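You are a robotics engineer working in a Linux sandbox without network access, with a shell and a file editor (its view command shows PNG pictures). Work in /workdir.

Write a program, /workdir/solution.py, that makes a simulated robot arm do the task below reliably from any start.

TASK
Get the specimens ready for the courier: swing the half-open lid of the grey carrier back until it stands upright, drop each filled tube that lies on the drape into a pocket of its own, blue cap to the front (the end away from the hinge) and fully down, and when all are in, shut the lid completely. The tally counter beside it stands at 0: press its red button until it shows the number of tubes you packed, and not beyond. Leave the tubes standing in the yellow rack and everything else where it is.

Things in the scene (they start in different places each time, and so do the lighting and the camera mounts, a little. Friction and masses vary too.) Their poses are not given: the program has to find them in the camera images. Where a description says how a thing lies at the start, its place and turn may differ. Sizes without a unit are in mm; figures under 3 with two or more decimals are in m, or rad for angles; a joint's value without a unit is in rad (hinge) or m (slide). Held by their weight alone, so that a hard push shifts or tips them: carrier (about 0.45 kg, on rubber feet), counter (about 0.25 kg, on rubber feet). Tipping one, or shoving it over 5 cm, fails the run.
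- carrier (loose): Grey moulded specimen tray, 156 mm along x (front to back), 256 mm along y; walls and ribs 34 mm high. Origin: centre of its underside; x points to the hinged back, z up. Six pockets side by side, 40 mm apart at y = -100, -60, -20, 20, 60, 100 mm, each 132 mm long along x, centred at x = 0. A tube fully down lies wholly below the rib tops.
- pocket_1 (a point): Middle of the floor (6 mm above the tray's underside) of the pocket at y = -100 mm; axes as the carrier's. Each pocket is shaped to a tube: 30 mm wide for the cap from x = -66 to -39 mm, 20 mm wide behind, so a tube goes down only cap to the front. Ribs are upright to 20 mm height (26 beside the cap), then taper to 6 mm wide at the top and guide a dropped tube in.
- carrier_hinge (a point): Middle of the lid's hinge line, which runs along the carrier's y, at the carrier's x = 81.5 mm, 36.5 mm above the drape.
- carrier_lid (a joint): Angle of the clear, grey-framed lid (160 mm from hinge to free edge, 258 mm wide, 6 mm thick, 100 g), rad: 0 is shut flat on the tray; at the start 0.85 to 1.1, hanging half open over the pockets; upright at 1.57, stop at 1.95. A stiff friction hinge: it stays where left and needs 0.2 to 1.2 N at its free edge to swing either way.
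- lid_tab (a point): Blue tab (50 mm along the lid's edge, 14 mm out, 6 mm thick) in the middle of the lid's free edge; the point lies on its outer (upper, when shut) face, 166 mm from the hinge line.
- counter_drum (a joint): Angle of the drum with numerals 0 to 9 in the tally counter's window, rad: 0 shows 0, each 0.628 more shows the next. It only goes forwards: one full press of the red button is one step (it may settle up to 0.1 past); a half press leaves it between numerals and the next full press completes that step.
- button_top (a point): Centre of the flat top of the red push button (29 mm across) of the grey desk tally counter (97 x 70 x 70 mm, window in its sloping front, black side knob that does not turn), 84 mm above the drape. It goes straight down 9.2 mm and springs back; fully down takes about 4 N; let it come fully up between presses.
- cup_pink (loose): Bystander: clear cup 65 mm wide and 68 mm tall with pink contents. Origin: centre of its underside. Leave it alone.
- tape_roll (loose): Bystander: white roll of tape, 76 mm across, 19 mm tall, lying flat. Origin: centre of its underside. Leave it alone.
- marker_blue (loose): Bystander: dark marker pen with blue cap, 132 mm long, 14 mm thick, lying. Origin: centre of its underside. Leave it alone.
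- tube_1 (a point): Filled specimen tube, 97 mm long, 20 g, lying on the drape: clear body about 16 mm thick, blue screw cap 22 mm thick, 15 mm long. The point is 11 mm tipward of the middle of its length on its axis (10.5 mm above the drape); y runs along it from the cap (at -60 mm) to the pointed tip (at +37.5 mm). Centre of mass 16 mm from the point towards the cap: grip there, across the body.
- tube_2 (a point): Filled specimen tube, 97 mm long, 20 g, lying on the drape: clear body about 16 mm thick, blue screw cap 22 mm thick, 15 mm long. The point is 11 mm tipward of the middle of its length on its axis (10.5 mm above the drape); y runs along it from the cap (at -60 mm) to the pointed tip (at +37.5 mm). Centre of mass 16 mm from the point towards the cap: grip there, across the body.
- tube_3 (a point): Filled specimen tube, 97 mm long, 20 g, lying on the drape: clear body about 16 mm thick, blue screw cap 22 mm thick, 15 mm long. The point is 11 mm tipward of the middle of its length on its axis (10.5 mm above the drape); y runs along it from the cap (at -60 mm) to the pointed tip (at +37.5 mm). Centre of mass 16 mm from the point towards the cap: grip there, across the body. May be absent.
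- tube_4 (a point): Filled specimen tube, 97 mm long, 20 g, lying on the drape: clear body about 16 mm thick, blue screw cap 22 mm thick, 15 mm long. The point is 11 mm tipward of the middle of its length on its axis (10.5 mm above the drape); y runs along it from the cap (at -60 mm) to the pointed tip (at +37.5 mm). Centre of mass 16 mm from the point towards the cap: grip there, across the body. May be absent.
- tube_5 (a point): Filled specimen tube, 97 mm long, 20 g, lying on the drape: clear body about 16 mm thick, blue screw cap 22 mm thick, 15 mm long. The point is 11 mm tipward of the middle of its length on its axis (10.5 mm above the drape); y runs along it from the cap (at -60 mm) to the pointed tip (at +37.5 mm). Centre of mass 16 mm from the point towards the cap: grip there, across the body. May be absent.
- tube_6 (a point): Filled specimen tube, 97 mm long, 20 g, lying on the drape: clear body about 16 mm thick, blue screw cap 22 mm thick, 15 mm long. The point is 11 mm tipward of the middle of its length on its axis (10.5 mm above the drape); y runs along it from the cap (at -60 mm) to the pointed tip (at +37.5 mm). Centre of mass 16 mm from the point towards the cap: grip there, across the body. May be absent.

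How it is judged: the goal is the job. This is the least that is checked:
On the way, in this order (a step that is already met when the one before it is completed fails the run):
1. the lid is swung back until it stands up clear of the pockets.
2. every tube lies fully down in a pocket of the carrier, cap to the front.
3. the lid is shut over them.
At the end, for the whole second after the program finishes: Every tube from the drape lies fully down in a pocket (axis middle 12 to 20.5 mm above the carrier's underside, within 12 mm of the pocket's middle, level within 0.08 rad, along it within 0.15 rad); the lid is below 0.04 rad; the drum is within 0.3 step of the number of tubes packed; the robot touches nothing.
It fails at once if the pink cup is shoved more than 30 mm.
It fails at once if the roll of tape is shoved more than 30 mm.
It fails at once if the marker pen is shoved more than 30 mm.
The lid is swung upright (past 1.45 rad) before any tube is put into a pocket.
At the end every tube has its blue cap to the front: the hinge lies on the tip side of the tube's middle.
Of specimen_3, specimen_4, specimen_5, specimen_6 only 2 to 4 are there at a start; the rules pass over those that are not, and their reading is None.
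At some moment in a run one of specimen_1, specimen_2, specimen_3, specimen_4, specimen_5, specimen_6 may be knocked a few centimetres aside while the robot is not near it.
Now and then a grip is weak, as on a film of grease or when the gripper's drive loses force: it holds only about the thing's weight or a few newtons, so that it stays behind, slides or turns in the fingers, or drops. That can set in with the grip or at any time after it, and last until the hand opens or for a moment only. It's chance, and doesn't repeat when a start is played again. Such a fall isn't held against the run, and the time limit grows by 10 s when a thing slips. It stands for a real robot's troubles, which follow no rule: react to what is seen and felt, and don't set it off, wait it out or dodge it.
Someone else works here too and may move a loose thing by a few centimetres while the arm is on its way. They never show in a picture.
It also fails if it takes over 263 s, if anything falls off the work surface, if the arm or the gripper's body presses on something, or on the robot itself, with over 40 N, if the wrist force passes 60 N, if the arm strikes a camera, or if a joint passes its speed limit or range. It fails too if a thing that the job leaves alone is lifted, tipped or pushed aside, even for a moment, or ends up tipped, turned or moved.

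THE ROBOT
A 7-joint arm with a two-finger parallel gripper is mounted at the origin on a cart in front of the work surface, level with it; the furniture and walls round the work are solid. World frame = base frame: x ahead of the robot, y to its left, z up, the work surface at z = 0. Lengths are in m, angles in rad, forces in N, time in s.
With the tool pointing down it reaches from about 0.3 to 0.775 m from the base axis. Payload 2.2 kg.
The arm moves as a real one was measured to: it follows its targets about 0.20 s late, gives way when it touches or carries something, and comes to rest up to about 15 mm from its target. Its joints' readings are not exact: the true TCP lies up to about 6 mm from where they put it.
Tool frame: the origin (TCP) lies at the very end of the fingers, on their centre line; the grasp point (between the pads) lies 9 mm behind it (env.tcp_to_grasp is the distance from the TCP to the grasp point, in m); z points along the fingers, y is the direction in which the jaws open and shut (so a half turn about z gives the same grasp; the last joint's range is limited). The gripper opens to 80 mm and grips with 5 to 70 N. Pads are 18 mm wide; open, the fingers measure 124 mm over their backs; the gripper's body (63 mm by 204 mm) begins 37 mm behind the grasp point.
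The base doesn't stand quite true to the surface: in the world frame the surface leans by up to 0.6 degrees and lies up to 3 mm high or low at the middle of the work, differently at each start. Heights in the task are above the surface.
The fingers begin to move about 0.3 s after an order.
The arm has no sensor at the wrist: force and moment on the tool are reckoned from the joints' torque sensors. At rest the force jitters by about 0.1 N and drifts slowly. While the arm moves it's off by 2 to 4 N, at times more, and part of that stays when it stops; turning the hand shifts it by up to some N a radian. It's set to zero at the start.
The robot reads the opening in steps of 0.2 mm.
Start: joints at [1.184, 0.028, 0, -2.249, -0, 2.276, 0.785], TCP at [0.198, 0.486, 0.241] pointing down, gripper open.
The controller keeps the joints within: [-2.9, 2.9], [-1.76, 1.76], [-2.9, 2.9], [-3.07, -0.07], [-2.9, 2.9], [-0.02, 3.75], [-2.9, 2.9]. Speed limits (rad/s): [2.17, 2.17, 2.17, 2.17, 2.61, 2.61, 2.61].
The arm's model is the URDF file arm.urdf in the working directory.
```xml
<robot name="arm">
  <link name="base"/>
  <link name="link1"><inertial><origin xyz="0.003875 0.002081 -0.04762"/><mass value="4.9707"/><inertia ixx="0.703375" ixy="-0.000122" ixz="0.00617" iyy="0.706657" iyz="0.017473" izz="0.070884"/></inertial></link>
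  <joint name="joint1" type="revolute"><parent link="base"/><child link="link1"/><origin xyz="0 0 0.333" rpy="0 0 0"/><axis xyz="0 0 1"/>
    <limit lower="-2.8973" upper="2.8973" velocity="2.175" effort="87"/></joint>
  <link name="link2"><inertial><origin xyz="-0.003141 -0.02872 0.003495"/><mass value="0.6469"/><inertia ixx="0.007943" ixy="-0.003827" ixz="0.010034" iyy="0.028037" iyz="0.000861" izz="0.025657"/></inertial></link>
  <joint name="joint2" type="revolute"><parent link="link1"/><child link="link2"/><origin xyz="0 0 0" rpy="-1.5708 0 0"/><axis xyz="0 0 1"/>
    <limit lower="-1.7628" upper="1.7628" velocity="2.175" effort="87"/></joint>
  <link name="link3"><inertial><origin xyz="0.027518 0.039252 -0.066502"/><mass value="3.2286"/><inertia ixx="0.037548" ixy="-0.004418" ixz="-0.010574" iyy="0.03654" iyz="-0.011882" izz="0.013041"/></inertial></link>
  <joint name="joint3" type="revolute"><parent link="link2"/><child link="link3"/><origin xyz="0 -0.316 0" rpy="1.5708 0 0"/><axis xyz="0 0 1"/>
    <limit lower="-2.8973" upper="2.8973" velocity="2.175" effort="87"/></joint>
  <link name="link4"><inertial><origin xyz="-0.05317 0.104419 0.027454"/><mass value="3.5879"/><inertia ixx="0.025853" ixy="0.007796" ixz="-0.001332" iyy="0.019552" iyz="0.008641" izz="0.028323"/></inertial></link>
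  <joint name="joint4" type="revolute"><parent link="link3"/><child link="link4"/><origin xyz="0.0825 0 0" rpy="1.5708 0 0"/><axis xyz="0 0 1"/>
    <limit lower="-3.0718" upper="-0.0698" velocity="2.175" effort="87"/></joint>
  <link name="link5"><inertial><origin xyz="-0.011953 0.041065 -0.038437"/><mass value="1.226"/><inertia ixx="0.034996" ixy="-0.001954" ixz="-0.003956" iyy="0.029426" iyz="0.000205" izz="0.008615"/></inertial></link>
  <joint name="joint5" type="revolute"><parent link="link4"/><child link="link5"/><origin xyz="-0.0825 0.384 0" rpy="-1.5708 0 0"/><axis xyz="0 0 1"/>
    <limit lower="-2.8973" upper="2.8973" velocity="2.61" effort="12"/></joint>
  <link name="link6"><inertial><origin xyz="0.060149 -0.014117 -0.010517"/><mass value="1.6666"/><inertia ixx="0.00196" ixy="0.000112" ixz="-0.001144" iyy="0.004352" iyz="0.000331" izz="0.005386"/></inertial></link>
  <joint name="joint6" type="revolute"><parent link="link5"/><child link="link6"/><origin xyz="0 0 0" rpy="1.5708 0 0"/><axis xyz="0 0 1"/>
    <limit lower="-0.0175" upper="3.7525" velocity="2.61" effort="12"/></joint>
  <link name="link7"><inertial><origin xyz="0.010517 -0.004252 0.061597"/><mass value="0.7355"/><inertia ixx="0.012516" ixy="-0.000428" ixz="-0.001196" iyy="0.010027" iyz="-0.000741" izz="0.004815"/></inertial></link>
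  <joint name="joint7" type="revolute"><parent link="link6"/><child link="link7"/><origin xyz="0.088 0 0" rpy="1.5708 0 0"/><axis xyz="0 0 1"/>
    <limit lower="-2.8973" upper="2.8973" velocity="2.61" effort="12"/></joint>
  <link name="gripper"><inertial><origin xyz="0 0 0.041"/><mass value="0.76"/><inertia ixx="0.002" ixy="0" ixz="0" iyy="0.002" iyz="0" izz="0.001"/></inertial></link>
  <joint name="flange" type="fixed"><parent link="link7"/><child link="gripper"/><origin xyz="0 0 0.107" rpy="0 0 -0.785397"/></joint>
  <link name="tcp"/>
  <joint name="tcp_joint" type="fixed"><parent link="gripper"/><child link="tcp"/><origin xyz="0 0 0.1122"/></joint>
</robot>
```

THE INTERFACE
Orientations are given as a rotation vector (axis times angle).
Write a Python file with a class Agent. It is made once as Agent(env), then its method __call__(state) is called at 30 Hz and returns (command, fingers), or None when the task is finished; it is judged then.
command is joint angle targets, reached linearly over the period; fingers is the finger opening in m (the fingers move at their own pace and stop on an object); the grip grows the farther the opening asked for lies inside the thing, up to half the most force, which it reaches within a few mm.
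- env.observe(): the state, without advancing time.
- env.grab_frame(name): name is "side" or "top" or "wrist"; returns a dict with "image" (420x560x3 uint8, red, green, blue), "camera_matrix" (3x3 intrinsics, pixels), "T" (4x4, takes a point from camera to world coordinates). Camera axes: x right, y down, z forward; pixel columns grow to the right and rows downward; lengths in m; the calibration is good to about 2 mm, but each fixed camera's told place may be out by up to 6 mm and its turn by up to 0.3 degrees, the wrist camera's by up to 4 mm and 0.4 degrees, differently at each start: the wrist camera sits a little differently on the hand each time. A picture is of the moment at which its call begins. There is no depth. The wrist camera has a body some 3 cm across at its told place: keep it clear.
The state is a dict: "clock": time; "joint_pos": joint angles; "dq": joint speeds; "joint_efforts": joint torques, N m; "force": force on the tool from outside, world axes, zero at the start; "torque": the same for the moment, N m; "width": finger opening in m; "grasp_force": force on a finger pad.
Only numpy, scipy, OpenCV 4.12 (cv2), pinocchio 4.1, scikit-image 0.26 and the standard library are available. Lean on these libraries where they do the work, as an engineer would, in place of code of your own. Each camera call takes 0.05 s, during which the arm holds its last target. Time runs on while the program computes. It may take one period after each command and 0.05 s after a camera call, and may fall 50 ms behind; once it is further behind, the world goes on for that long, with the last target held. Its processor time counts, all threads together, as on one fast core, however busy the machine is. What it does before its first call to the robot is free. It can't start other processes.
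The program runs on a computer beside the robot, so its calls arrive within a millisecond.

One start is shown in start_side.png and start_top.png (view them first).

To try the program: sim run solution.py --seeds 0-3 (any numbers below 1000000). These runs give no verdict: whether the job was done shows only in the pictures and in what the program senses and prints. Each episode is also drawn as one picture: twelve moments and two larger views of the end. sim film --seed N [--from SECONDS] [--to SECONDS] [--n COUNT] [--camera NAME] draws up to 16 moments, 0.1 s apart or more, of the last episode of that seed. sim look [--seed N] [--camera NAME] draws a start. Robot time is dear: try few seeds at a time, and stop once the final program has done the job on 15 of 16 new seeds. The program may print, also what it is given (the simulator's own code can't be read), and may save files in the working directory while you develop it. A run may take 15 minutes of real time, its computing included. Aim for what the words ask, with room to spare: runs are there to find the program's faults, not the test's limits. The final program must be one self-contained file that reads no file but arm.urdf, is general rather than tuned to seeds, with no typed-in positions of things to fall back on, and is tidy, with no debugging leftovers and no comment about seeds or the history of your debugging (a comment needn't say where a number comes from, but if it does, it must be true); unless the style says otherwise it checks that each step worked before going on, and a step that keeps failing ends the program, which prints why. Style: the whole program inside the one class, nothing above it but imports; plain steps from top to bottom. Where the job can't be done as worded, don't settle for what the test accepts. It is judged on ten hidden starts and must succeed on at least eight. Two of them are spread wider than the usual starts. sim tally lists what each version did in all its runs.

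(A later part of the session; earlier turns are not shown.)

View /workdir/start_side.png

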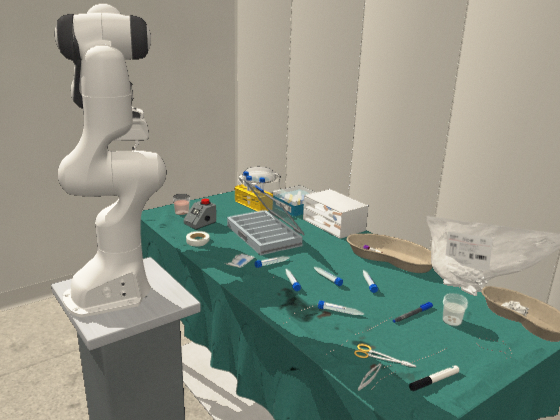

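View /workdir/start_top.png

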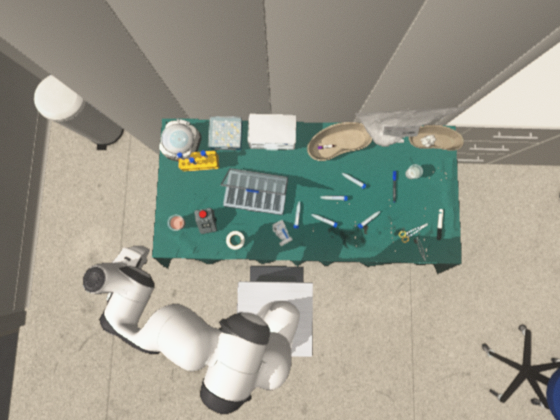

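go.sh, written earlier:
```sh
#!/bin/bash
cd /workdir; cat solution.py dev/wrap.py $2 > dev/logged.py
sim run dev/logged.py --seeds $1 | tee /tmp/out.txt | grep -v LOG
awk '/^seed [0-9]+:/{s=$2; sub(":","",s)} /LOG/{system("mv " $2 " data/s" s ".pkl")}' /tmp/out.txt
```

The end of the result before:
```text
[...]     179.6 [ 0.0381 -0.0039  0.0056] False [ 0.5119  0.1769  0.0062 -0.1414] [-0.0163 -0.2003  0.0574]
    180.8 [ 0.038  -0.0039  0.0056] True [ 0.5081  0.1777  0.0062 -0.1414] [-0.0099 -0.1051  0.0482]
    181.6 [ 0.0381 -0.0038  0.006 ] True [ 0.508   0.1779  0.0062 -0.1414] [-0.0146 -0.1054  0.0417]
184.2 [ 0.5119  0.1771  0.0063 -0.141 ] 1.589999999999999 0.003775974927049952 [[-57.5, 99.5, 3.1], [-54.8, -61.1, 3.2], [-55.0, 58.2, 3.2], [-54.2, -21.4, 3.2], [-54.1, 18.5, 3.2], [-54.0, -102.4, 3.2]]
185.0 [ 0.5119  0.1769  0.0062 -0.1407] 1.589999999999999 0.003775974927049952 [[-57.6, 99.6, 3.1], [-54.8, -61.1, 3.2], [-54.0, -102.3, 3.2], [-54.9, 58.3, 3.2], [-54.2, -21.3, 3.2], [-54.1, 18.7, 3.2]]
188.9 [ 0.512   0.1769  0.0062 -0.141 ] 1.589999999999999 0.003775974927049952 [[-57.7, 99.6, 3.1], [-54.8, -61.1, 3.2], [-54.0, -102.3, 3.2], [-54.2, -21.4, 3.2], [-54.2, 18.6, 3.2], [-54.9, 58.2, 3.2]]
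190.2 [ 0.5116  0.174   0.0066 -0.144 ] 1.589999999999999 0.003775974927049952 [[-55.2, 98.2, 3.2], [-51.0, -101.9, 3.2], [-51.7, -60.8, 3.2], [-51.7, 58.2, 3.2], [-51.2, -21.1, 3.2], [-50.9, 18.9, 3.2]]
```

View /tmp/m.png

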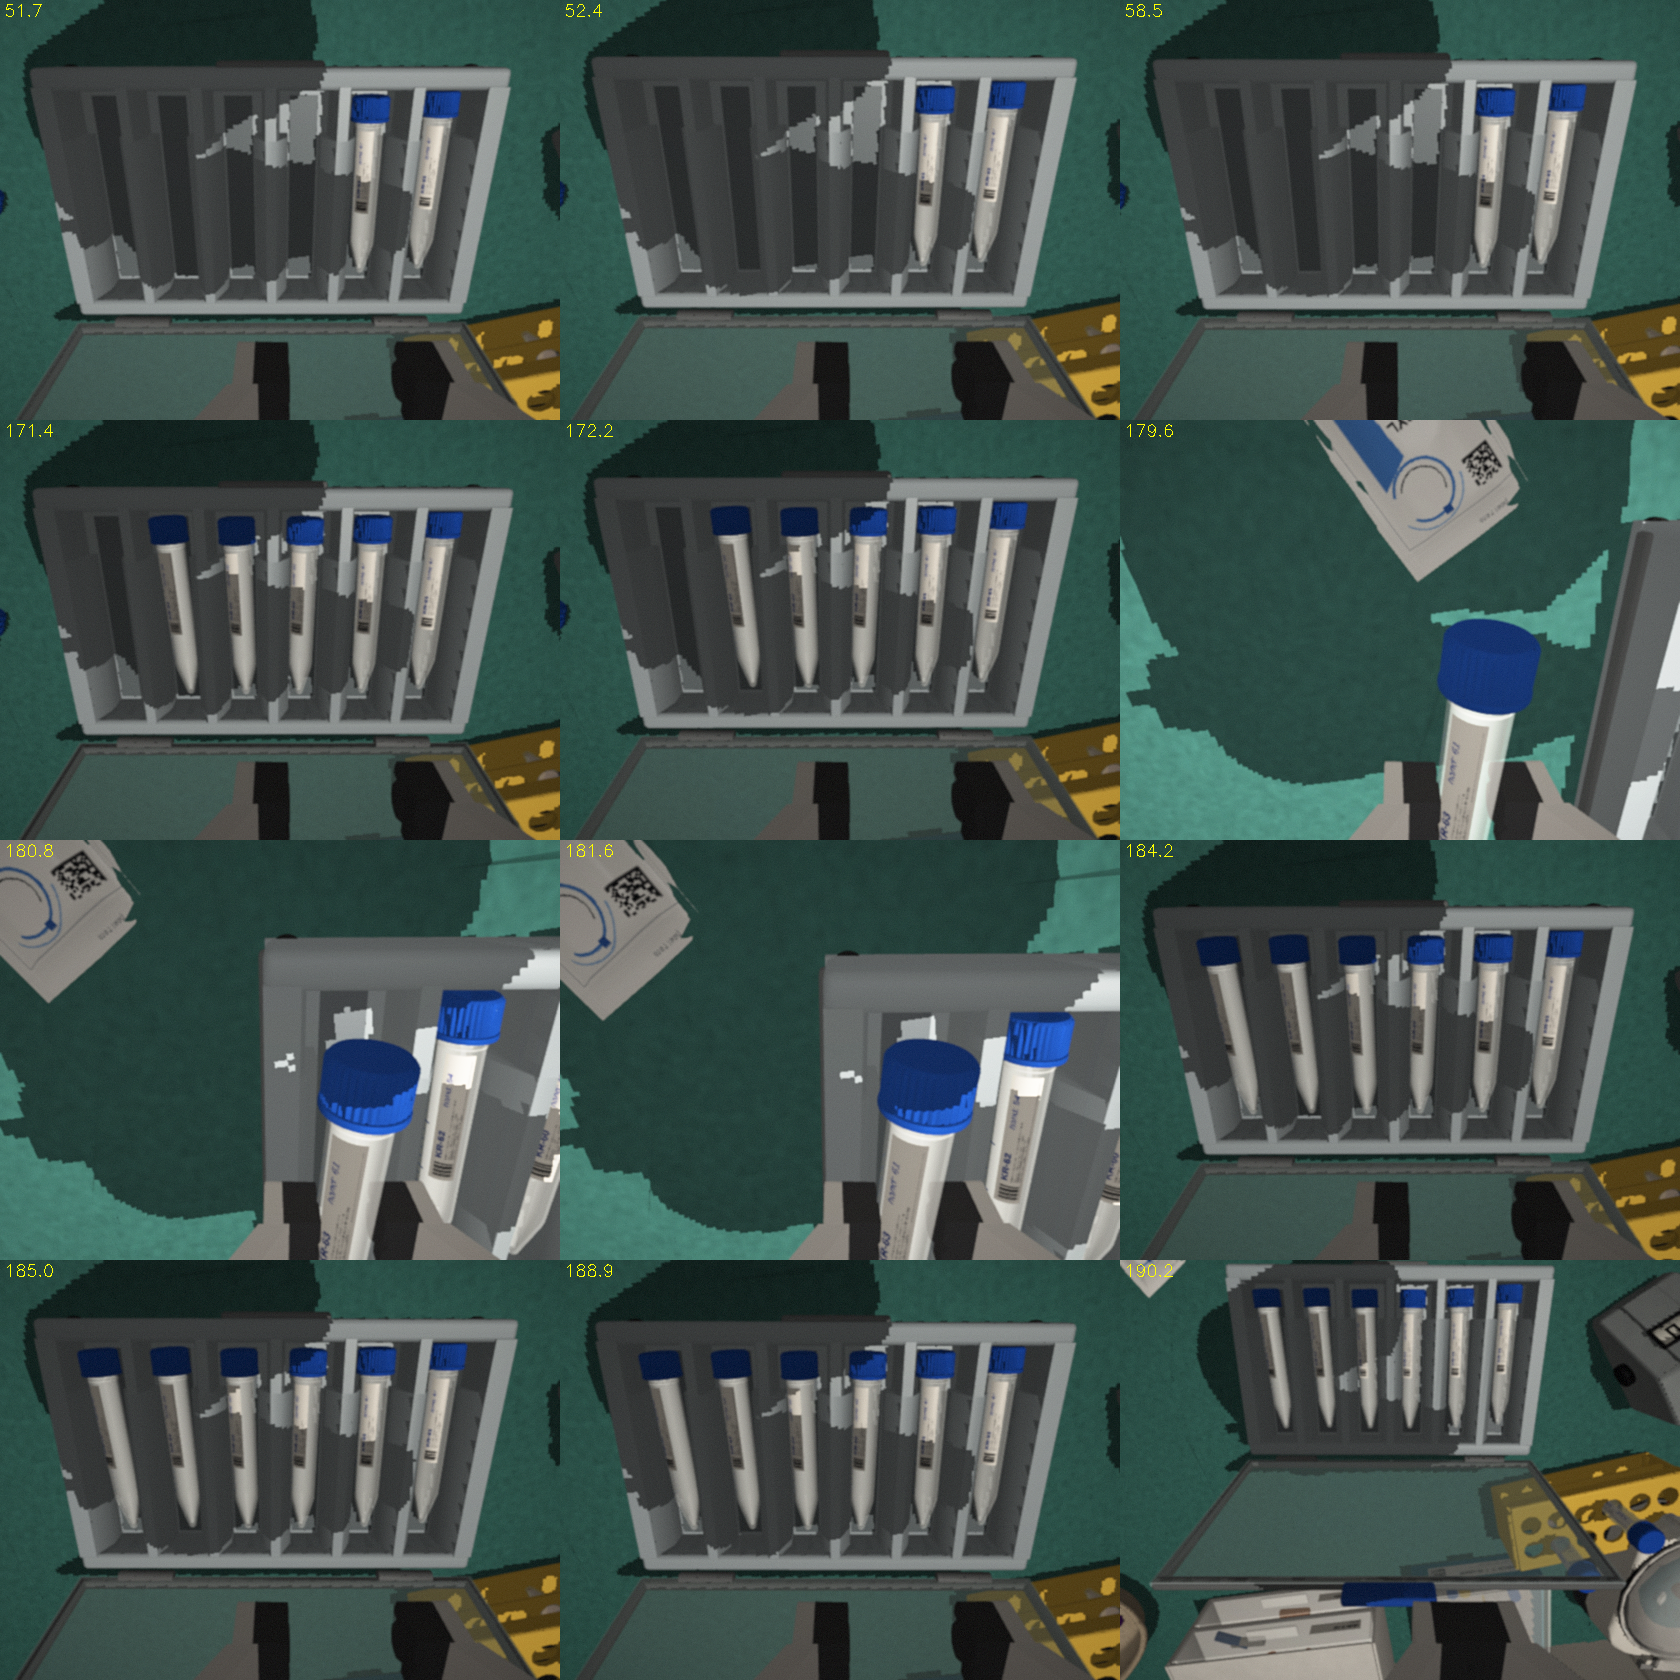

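```bash
cd /workdir; python3 - <<'E'
import sys,glob; sys.path.insert(0,'dev')
from off import *
F=pickle.load(open('/tmp/F0.pkl','rb')); it=[]
for f in F:
    t=f['st']['clock']
    if min(abs(t-x) for x in (185.0,181.6,190.2))>.1 or f['cam']!='wrist': continue
    v=replay(f)
    if f['by']=='inspect_carrier': a.carrier=a.fit_carrier(v,[0,1,2,3])
    else: a.track_carrier(v)
    k=3 if t<182 else 6
    im=cv2.resize(np.uint8((f['image']/255)**.6*255),None,fx=k,fy=k,interpolation=cv2.INTER_CUBIC); P=lambda p:((a.project(v,a.to_world(a.carrier,p))+.5)*k).astype(np.int32)
    for x in (-.078,-.066): cv2.polylines(im,[P([[x,-.128,.034],[x,.128,.034]])],False,(255,0,0))
    an=np.linspace(0,6.28,30)
    for x in (-.06,-.045): cv2.polylines(im,[P(np.c_[an*0+x,-.061+.011*np.cos(an),.017+.011*np.sin(an)])],False,(255,255,0))
    c=P([-.055,-.06,.017]); im=np.pad(im,((300,300),(300,300),(0,0))); it.append((t,im[c[1]:c[1]+600,c[0]:c[0]+600]))
sheet(it,'/tmp/m.png',3)
E
```

View /tmp/m.png

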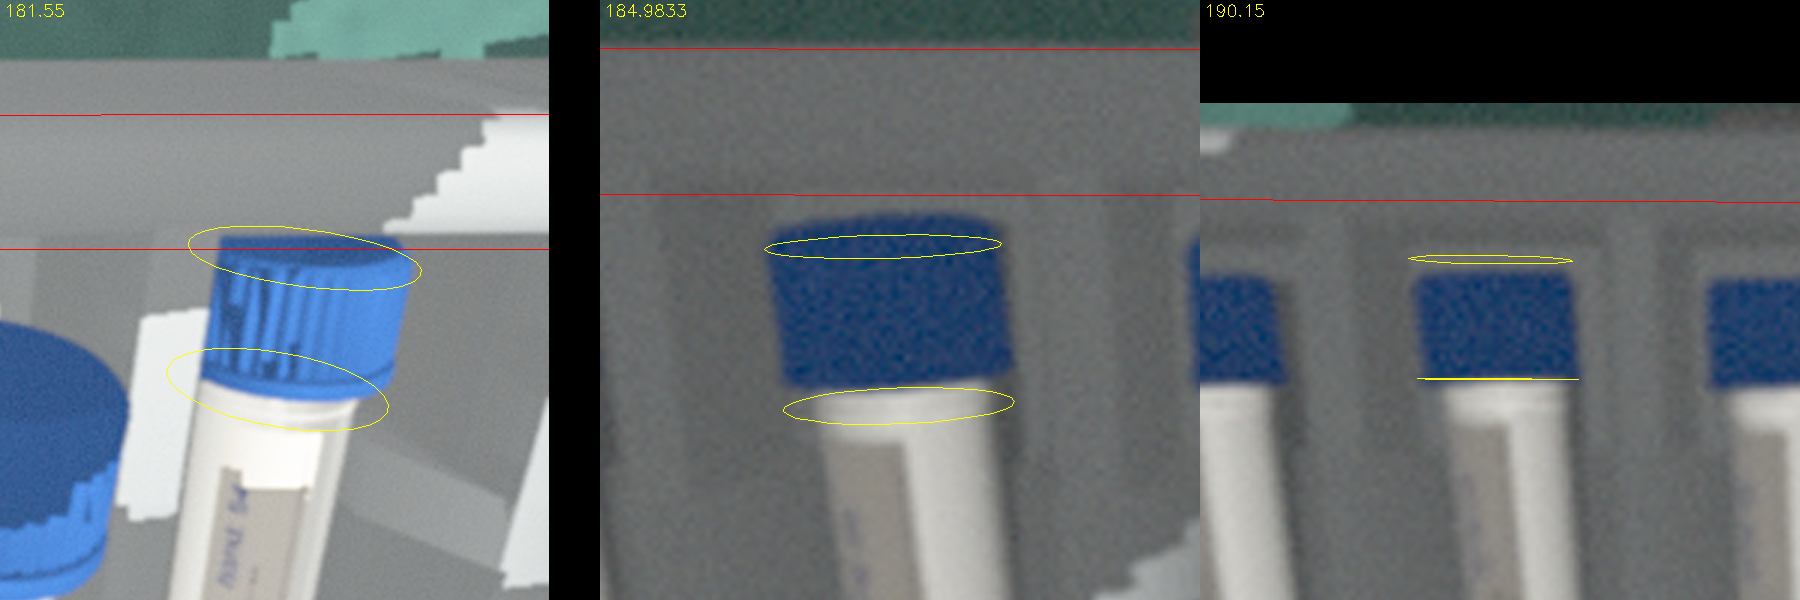

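```bash
cd /workdir; python3 - <<'E'
exec(open('dev/ed.py').read())
rep('SEAT_X, SEAT_Z = -0.0525, 0.017','SEAT_X, SEAT_Z = -0.051, 0.017')
rep('''        self.misses = []''','''        self.side_errors = [0.0]  # how far to the side the wrist camera saw tubes held in the middle
        self.misses = []''')
method('persist','''
    def persist(self, step, tries=3):
        """Runs a step until it works; after a failure the hand backs off and puts down what it holds."""
        name = step.__name__.replace("_", " ")
        for failures in range(tries):
            try:
                if failures:
                    self.press_force = 0.0
                    yield from self.rise(0.10)
                    if self.holding():
                        yield from self.set_down()
                return (yield from step())
            except RuntimeError as why:
                reason = str(why)
            print(f"{self.state['clock']:.0f} s, {name}: {reason}.")
        raise RuntimeError(f"'{name}' failed {tries} times, lastly because {reason}")
''')
method('pack_next_tube','''
    def pack_next_tube(self):
        """Packs one more tube. Returns False once all lie in their pockets."""
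        yield from self.inspect_pockets()
        before = self.filled.sum()
        if self.strays:
            yield from self.rescue(self.strays[0])
        else:
            tubes = yield from self.look_for_tubes()
            if not tubes:
                yield from self.confirm_all_packed()
                return False
            yield from self.pick(min(tubes, key=lambda tube: self.plan_grip(tube, self.clutter)[0]))
            yield from self.drop_in_pocket()
        yield from self.inspect_pockets()
        if self.filled.sum() <= before:
            raise RuntimeError("the tube does not lie fully down in a pocket")
        return True
''')
method('pick','''
    def pick(self, tube):
        """Grips a tube across its body, going by the wrist camera, and lifts it."""
        rest = self.support_height(tube)
        on_drape = rest < 0.01
        clutter = self.clutter
        _, grip, self.opening, _ = self.plan_grip(tube, clutter)
        for _ in range(5):
            hover = self.at_height(grip, rest + 0.125)
            yield from self.travel(hover)
            view = self.look("wrist")
            seen = self.find_loose_tubes(view) if on_drape else self.find_tubes(view, tube[2], contrast=-np.inf)
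            seen = self.nearest(seen, tube, 0.08 if on_drape else 0.025)
            if seen is None:
                self.misses.append(tube)
                raise RuntimeError("the tube is not where it was seen")
            tube, clutter = seen, self.find_clutter(view, seen, 0.17)
            _, grip, self.opening, blocked = self.plan_grip(tube, clutter)
            if self.distance(grip, hover) < 0.025 and abs(grip[3] - hover[3]) < 0.5:
                break
        if blocked:
            yield from self.push(*self.plan_nudge(tube, clutter), rest - 0.01 * on_drape, rest + 0.011)
            raise RuntimeError("the tube was hemmed in and had to be nudged clear")
        yield from self.travel(self.at_height(grip, rest + 0.045))
        if on_drape and self.nearest(self.find_caps(self.look("wrist"), tube[2]), tube, 0.009) is None:
            raise RuntimeError("the tube moved as the hand came down")
        yield from self.move(self.at_height(grip, rest + 0.027), settle=0)
        height = yield from self.touch_down(0.045)
        if height > rest + 0.011:
            raise RuntimeError("a finger landed on something beside the tube")
        yield from self.move(self.at_height(grip, max(height, rest * (not on_drape)) + 0.0015), settle=0)
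        yield from self.set_fingers(0.0)
        yield from self.rise(0.065)
        if not self.holding():
            raise RuntimeError("the tube stayed behind")
        if np.cos(grip[3] - tube[3]) < 0:
            raise RuntimeError("the tube could only be gripped the wrong way round")
''')
rep('''        cap = self.measure_held_cap(self.look("wrist"))
''','''        cap = self.measure_held_cap(self.look("wrist"))
        self.side_errors.append(cap[1])
''')
rep('''            cap = self.measure_held_cap(view)
            if not self.track''','''            if not self.still_held(view, cap):
                cap = self.measure_held_cap(view)
            if not self.track''')
method('rescue','''
    def rescue(self, tube):
        """Slides a tube that rides too far forward or back into its pocket; packs any other one afresh."""
        pocket = self.pocket_under(tube, 0.014)
        if pocket is None or self.filled[pocket]:
            yield from self.pick(tube)
            yield from self.drop_in_pocket()
            return
        x, y = self.to_local(self.carrier, tube[:3])[0], self.POCKETS_Y[pocket]
        side = np.sign(x - self.SEAT_X)
        yield from self.push(self.over_carrier(x + side * 0.030, y, 0), self.over_carrier(self.SEAT_X + side * 0.016, y, 0),
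                             self.WALL_TOP + (0.003 if side < 0 else -0.008), self.WALL_TOP + 0.012)

    def push(self, start, end, lowest, highest):
        """Lowers the shut fingers at start until they touch or reach the lowest height, and slides them to end."""
        yield from self.set_fingers(0.0)
        yield from self.travel(self.at_height(start, highest + 0.02))
        height = yield from self.creep(highest + 0.02 - lowest, lambda force: self.state["grasp_force"] > 0.3 or force > 6)
        height = lowest if height is None else height + 0.0005
        if height > highest:
            raise RuntimeError("the fingers found no room to push the tube")
        yield from self.move(self.at_height(end, height), speed=0.025)
        yield from self.rise(0.07)
''')
rep('''            yield from self.travel(self.over_carrier(x, 0.019, height))
''','''            viewpoint = self.over_carrier(x, 0.019, height)
            if not np.allclose(self.pose, viewpoint, atol=0.008):
                yield from self.travel(viewpoint)
''')
rep('self.distance(before, self.carrier) < 0.02:','self.distance(before, self.carrier) < 0.013:')
rep('[0] - 0.045, -0.04)','[0] - 0.055, -0.04)')
method('inspect_pockets','''
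    def inspect_pockets(self):
        """Notes which pockets hold a tube fully down, cap to the front, and which tubes lie astray."""
        view = yield from self.inspect_carrier(0.0, 0.16)
        self.filled, self.strays = np.zeros(len(self.POCKETS_Y), bool), []
        for tube in self.find_tubes(view, self.carrier[2] + self.SEAT_Z, contrast=-np.inf):
            pocket = self.pocket_under(tube, 0.007)
            if pocket is not None and -0.063 < self.to_local(self.carrier, tube[:3])[0] < -0.046:
                self.filled[pocket] = True
            elif self.on_carrier(tube[:3], 0.0) or self.on_carrier(self.to_world(tube, [-0.06, 0, 0]), 0.0):
                on_ribs = self.carrier[2] + self.WALL_TOP + self.CAP_RADIUS
                self.strays.append(np.r_[self.on_plane(view, self.project(view, tube[:3]), on_ribs - 0.008)[:2], on_ribs, tube[3]])

    def pocket_under(self, tube, tolerance):
        """The pocket along which a tube lies with its cap to the front, or None."""
        offsets = np.abs(self.POCKETS_Y - self.to_local(self.carrier, tube[:3])[1])
        along = np.cos(tube[3] - self.carrier[3]) < -np.cos(0.17)
        return offsets.argmin() if along and offsets.min() < tolerance else None
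''')
rep('''            if score.max() > contrast:
                tubes.append(np.r_[cap, yaws[score.argmax()]])
''','''            paleness = np.nan_to_num(pale[..., :3], nan=np.nanmedian(pale)).mean(axis=(1, 2))
            best = np.argmax(score + 2 * ndimage.gaussian_filter1d(paleness, 2.5, mode="wrap") * (score > score.max() - 0.3))
            if score[best] > contrast:
                tubes.append(np.r_[cap, yaws[best]])
''')
rep('''    def find_button(self''','''    def still_held(self, view, cap):
        """Whether the cap still fills the place in the hand where it was measured."""
        rims = self.to_world(view["hand"], cap + 0.85 * self.cap_rims())
        return self.holding() and np.mean(self.sample(view, "blue", rims) > 0.14) > 0.9

    def find_button(self''')
rep('''        rims = np.array([[end * self.CAP_LENGTH / 2, *point] for end in (-1, 1) for point in self.CAP_RADIUS * circle])
''','''        rims = self.cap_rims()
''')
rep('''    def nearest(self''','''    def cap_rims(self):
        return np.array([[end * self.CAP_LENGTH / 2, self.CAP_RADIUS * np.cos(angle), self.CAP_RADIUS * np.sin(angle)]
                         for end in (-1, 1) for angle in np.linspace(0, 2 * np.pi, 48, endpoint=False)])

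    def support_height(self, tube):
        """Height above the drape of what a tube lies on."""
        return tube[2] - self.carrier[2] - self.CAP_RADIUS

    def nearest(self''')
rep('''        rest = tube[2] - self.carrier[2] - self.CAP_RADIUS
        columns''','''        rest = self.support_height(tube)
        columns''')
rep('''            if not self.YAW_RANGE[0] < grip[3] - np.arctan2(grip[1], grip[0]) < self.YAW_RANGE[1]:
''','''            grip[:3] = self.to_world(grip, [0, -np.median(self.side_errors), 0])
            if not self.within_wrist_range(grip):
''')
rep("swept = (z > 0) &","swept = (z > 0.002) &")
rep('''    def at_height(self''','''    def within_wrist_range(self, pose):
        return self.YAW_RANGE[0] < pose[3] - np.arctan2(pose[1], pose[0]) < self.YAW_RANGE[1]

    def at_height(self''')
rep('''    def travel(self''','''    def plan_nudge(self, tube, clutter):
        """Start and end poses for pushing a tube along its length, from the end and side with most room."""
        rest = self.support_height(tube)
        columns = self.around_tube(tube, clutter)
        pushes = []
        for end, way in ((self.CAP_LENGTH / 2, -1), (self.CAP_LENGTH / 2 - self.TUBE_LENGTH, 1)):
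            moved = np.r_[self.to_world(tube, [way * 0.05, 0, 0]), tube[3]]
            x, y, _ = self.to_local(moved, columns[columns[:, 2] > rest + 0.005]).T
            in_the_way = np.any((np.abs(x + 0.041) < 0.055) & (np.abs(y) < 0.005))
            gain = 0.02 * in_the_way + 0.0002 * self.plan_grip(moved, columns)[0]
            for turn, side in itertools.product(np.arange(8) * np.pi / 4, (0, -0.007, 0.007)):
                yaw = self.wrist_yaw(tube, tube[3] + turn)
                poses = [self.at_height([*self.to_world(tube, [end + way * step, side, 0]), yaw], rest)
                         for step in (-0.027, 0.005, 0.04)]
                if all(self.within_wrist_range(pose) and np.linalg.norm(pose[:2]) < self.REACH for pose in poses):
                    depth = max(self.overlap(pose, 0.0, columns) for pose in poses)
                    if depth < 0.01:
                        pushes.append((gain + depth + 0.1 * abs(side) + 0.004 * abs(np.sin(2 * turn)), poses))
        if not pushes:
            raise RuntimeError("a tube lies where the hand has no room")
        return min(pushes, key=lambda push: push[0])[1][::2]

    def travel(self''')
s=s.replace('gain = 0.02','outcome = 0.02').replace('(gain + depth','(outcome + depth')
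rep('CAP_RADIUS, CAP_LENGTH, CAP_TO_GRIP = 0.011, 0.015, 0.0365','TUBE_LENGTH, CAP_RADIUS, CAP_LENGTH, CAP_TO_GRIP = 0.097, 0.011, 0.015, 0.0365')
rep('self.distance(pose, self.carrier) > 0.005','self.distance(pose, self.carrier) > 0.008')
rep('''dish = warmth - np.median(warmth[~growing]) > 0.22 ''','''dish = np.abs(warmth - np.median(warmth[~growing]) - 0.36) < 0.16 ''')
rep('''        force = self.state["force"]
        for point''','''        for point''')
rep('''            yield
            if min(np.linalg.norm(self.state["force"] - force), np.linalg.norm(self.state["force"])) > 22:
''','''            before = np.linalg.norm(self.state["force"])
            yield
            if min(before, np.linalg.norm(self.state["force"])) > 22:
''')
s=s.replace('speed=0.03)','speed=0.025)')
save()
E
python3 - <<'E'
s=open('/workdir/dev/wrap.py').read()
i=s.index('        s.F=[]'); j=s.index('def _g')
s=s[:i]+'''        name=f"data/run_{time.time_ns()%10**9}_{os.urandom(3).hex()}.pkl"; s.h=open(name,'wb'); print('LOG',name)
        class E:
            observe=staticmethod(env.observe)
            @staticmethod
            def grab_frame(n):
                st=env.observe(); f=env.grab_frame(n)
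                s.put('F',dict(f,image=cv2.imencode('.jpg',f['image'],[1,97,cv2.IMWRITE_JPEG_SAMPLING_FACTOR,cv2.IMWRITE_JPEG_SAMPLING_FACTOR_444])[1],cam=n,st=st,by=sys._getframe(2).f_code.co_name,**{k:np.copy(getattr(s,k,0)) for k in('carrier','lid','level','camera_shift')})); return f
        super().__init__(E)
    def put(s,k,v): pickle.dump((k,v),s.h); s.h.flush()
    def note(s,*a): s.put('N',f"{s.state['clock']:.1f} "+' '.join(map(str,a)))
    def __call__(s,st):
        r=super().__call__(st)
        s.put('L',(st,s.pose.copy(),s.target.copy(),s.opening))
        if r is None:
            for c in ('top','side','wrist'): s.look(c)
        return r
'''+s[j:]
open('/workdir/dev/wrap.py','w').write(s.replace('import pickle,sys,time','import pickle,sys,time,os'))
E
sed -i "s/F,L,N=pickle.load(open(f'data\/s{sys.argv\[1\]}.pkl','rb'))/F,L,N=load(sys.argv[1])/" dev/show.py; sed -i 's/\/LOG\/{/\/^ *LOG\/{/' dev/go.sh
cat > /tmp/e.py <<'E'
import sys; sys.path.insert(0,'dev')
from off import *
from scipy.spatial import cKDTree
F=pickle.load(open('/tmp/F0.pkl','rb')); V=[]
for f in F:
    v=replay(f); t=f['st']['clock']
    if f['by']=='inspect_carrier' and t>20:
        a.carrier=a.fit_carrier(v,[0,1,2,3]); print([round(float(x[3]-a.carrier[3]),2) for x in a.find_tubes(v,a.carrier[2]+.017,-9) if a.on_carrier(x[:3],.005)],end='')
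    if f['by']=='drop_in_pocket': a.opening=0; c=a.measure_held_cap(v); print(np.mean(a.sample(v,'blue',a.to_world(v['hand'],c+.85*a.cap_rims()))>.14),end=' ')
    if abs(t-18)<.1 or abs(t-100.8)<.1:
        m=(v['warm']>.1)&(f['image'][...,0]>70); m[:,200:]=m[:,200:]*(t>50); 
        if t<50: m[200:]=0
        else: m[340:,200:]=0; m[:290,230:]=0
        c=max(cv2.findContours(m.astype(np.uint8),0,1)[0],key=len)[:,0].astype(float); V.append((v,c[(c[:,0]>2)&(c[:,1]>2)&(c[:,1]<338)]))
print()
for z in (.02,.03,.035,.04,.045,.05,.06):
    A,B=[a.on_plane(v,c,z) for v,c in V]; print(z,np.percentile(cKDTree(A).query(B)[0],[10,30,50])*1e3)
p0=pickle.load(open('data/p0.pkl','rb')); env.f=dict(p0); a.level=0; a.camera_shift*=0
for s in range(40):
    env.f['top']=dict(p0['top'],image=cv2.imread(f'data/looks/top_{s}.png')[...,::-1].copy()); a.survey(); a.lid=1.6
    R=[a.plan_grip(t,a.clutter) for t in a.first_tubes]; print(s,a.carrier,a.find_button(a.look('top'),.08),[f"{r[0]:.1f}{'B'*int(r[3])}" for r in R])
E
python3 /tmp/e.py
```

```text
1.0 1.0 1.0 [3.14][3.14]1.0 1.0 1.0 [3.13, 3.18][3.11, 3.18][3.11, 3.18]1.0 1.0 1.0 [3.13, 3.18, 3.16][3.11, 3.18, 3.14][3.11, 3.14, 3.18]1.0 1.0 1.0 [3.13, 3.18, 3.18, 3.16][3.11, 3.18, 3.18, 3.14][3.11, 3.18, 3.18, 3.16][3.11, 3.18, 3.16, 3.18][3.11, 3.18, 3.14, 3.18][3.11, 3.18, 3.14, 3.18][3.11, 3.18, 3.14, 3.18]1.0 1.0 1.0 [3.11, 3.2, 3.18, 3.18, 3.16][3.09, 3.2, 3.18, 3.18, 3.16]1.0 1.0 1.0 [3.11, 3.2, 3.18, 3.18, 3.16, 3.21][3.11, 3.2, 3.21, 3.18, 3.18, 3.14][3.11, 3.2, 3.21, 3.18, 3.16, 3.18][3.16, 3.2, 3.2, 3.18, 3.18, 3.15]
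0.02 [ 38.8864  71.9029 107.0513]
0.03 [ 43.4342  73.9354 107.4038]
0.035 [ 45.8484  75.0927 107.6754]
0.04 [ 48.3376  76.3384 108.0099]
0.045 [ 50.8909  77.6683 108.4069]
0.05 [ 53.499   79.0782 108.8656]
0.06 [ 58.8506  82.121  109.965 ]
0 [ 0.5033  0.1763  0.     -0.1506] [0.5472 0.4221 0.08  ] ['0.0', '1.0', '0.0', '1.0', '0.0', '0.0']
1 [0.5426 0.1615 0.     0.1559] [0.582  0.4634 0.08  ] ['11.8B', '0.4', '0.0', '0.0', '0.4', '0.6']
2 [ 0.5084  0.1545  0.     -0.0881] [0.4776 0.3875 0.08  ] ['0.0', '0.3', '0.4', '0.0', '0.0', '0.8']
3 [0.6026 0.1077 0.     0.0301] [0.4665 0.4467 0.08  ] ['0.4', '0.6', '0.0', '0.0', '0.0']
4 [ 0.4767  0.2049  0.     -0.0942] [0.4451 0.4875 0.08  ] ['1.0', '0.0', '1.0', '1.0']
5 [ 0.4688  0.19    0.     -0.0476] [0.442  0.4503 0.08  ] ['4.4', '0.0', '0.0', '0.0']
6 [ 0.5728  0.0992  0.     -0.0542] [0.4759 0.4323 0.08  ] ['2.8', '1.0', '0.0', '0.0', '0.0', '0.0']
7 [ 0.4924  0.2812  0.     -0.066 ] [0.53   0.5141 0.08  ] ['1.5', '0.0', '0.0', '0.0', '0.4']
8 [0.5532 0.121  0.     0.1124] [0.4757 0.3076 0.08  ] ['0.0', '0.0', '0.0', '0.0']
9 [0.5506 0.1114 0.     0.0742] [0.5422 0.4196 0.08  ] ['6.0', '1.9', '0.0', '0.0', '0.0', '0.4']
10 [ 0.5314  0.0936  0.     -0.0766] [0.5318 0.3019 0.08  ] ['1.7', '0.0', '0.0', '0.0', '0.0']
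11 [ 0.5799  0.013   0.     -0.1483] [0.5263 0.2926 0.08  ] ['0.6', '0.0', '0.0', '0.0', '0.0', '7.2']
12 [ 0.6015  0.0754  0.     -0.1214] [0.5302 0.3141 0.08  ] ['0.0', '0.0', '0.0', '0.7']
13 [ 0.5698  0.0919  0.     -0.0498] [0.5342 0.386  0.08  ] ['0.0', '0.0', '0.0', '0.0', '0.0', '0.0']
14 [0.4721 0.1839 0.     0.1316] [0.4837 0.4136 0.08  ] ['11.3B', '1.0', '0.0', '0.0']
15 [ 0.4616  0.2563  0.     -0.13  ] [0.5454 0.4699 0.08  ] ['0.0', '0.0', '0.0', '0.0']
16 [ 0.5242  0.1696  0.     -0.0397] [0.5032 0.462  0.08  ] ['14.9B', '0.0', '1.0', '0.0']
17 [ 0.543   0.1343  0.     -0.0026] [0.4727 0.3776 0.08  ] ['0.5', '0.0', '1.0', '0.0', '0.0']
18 [ 0.555   0.1153  0.     -0.1161] [0.5738 0.3938 0.08  ] ['4.7', '0.0', '0.0', '0.0']
19 [ 0.4947  0.2092  0.     -0.1136] [0.4467 0.4164 0.08  ] ['0.0', '0.1', '0.0', '0.0', '0.0', '1.2']
20 [0.4878 0.2137 0.     0.0273] [0.3806 0.4069 0.08  ] ['0.0', '0.6', '0.0', '1.8']
21 [ 0.4977  0.1833  0.     -0.148 ] [0.5341 0.4201 0.08  ] ['0.0', '0.8', '0.0', '0.0', '0.0']
22 [0.55   0.0665 0.     0.029 ] [0.5596 0.3914 0.08  ] ['0.0', '0.0', '0.0', '1.0']
23 [ 0.5285  0.2221  0.     -0.1426] [0.4893 0.4816 0.08  ] ['0.0', '0.0', '0.0', '1.0', '0.0']
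24 [0.6093 0.0997 0.     0.002 ] [0.5905 0.3548 0.08  ] ['0.0', '0.0', '0.0', '0.0']
25 [ 0.5237  0.2116  0.     -0.0578] [0.4778 0.4269 0.08  ] ['3.6', '0.0', '0.0', '1.0', '0.8']
26 [0.5178 0.1952 0.     0.0682] [0.4999 0.3973 0.08  ] ['0.4', '0.0', '1.2', '1.0']
27 [ 0.6091  0.111   0.     -0.0743] [0.5872 0.4186 0.08  ] ['0.0', '0.0', '0.0', '0.0']
28 [ 0.5514  0.144   0.     -0.1185] [0.4438 0.3504 0.08  ] ['1.1', '0.8', '0.0', '0.0']
29 [ 0.5038  0.1849  0.     -0.0759] [0.4366 0.4842 0.08  ] ['0.0', '0.0', '1.0', '0.7']
30 [0.5315 0.0582 0.     0.0205] [0.5453 0.4559 0.08  ] ['0.4', '0.4', '0.0', '0.0']
31 [0.5298 0.1957 0.     0.0019] [0.4839 0.4676 0.08  ] ['0.3', '0.0', '0.0', '0.0', '0.0']
32 [ 0.5146  0.1845  0.     -0.0462] [0.5601 0.4716 0.08  ] ['12.5B', '0.0', '0.0', '0.0']
33 [ 0.4861  0.0198  0.     -0.066 ] [0.4806 0.3608 0.08  ] ['33.8B', '1.5', '0.0', '0.4']
34 [0.6244 0.0826 0.     0.0703] [0.4596 0.3306 0.08  ] ['3.0', '1.0', '0.0', '0.0', '0.0']
35 [0.4741 0.2347 0.     0.1335] [0.5046 0.4652 0.08  ] ['0.0', '0.0', '0.0', '0.0']
36 [ 0.592   0.0951  0.     -0.0084] [0.4183 0.3048 0.08  ] ['0.0', '0.0', '0.0', '0.0', '0.4']
37 [0.5144 0.0868 0.     0.0385] [0.4586 0.3624 0.08  ] ['2.2', '0.8', '0.0', '0.0', '0.0', '1.0']
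38 [0.4991 0.1502 0.     0.0448] [0.5579 0.4428 0.08  ] ['12.4B', '0.0', '0.4', '0.0', '0.0', '1.1']
39 [ 0.5035  0.1827  0.     -0.0445] [0.4637 0.4422 0.08  ] ['0.4', '0.0', '0.0', '0.7']
```

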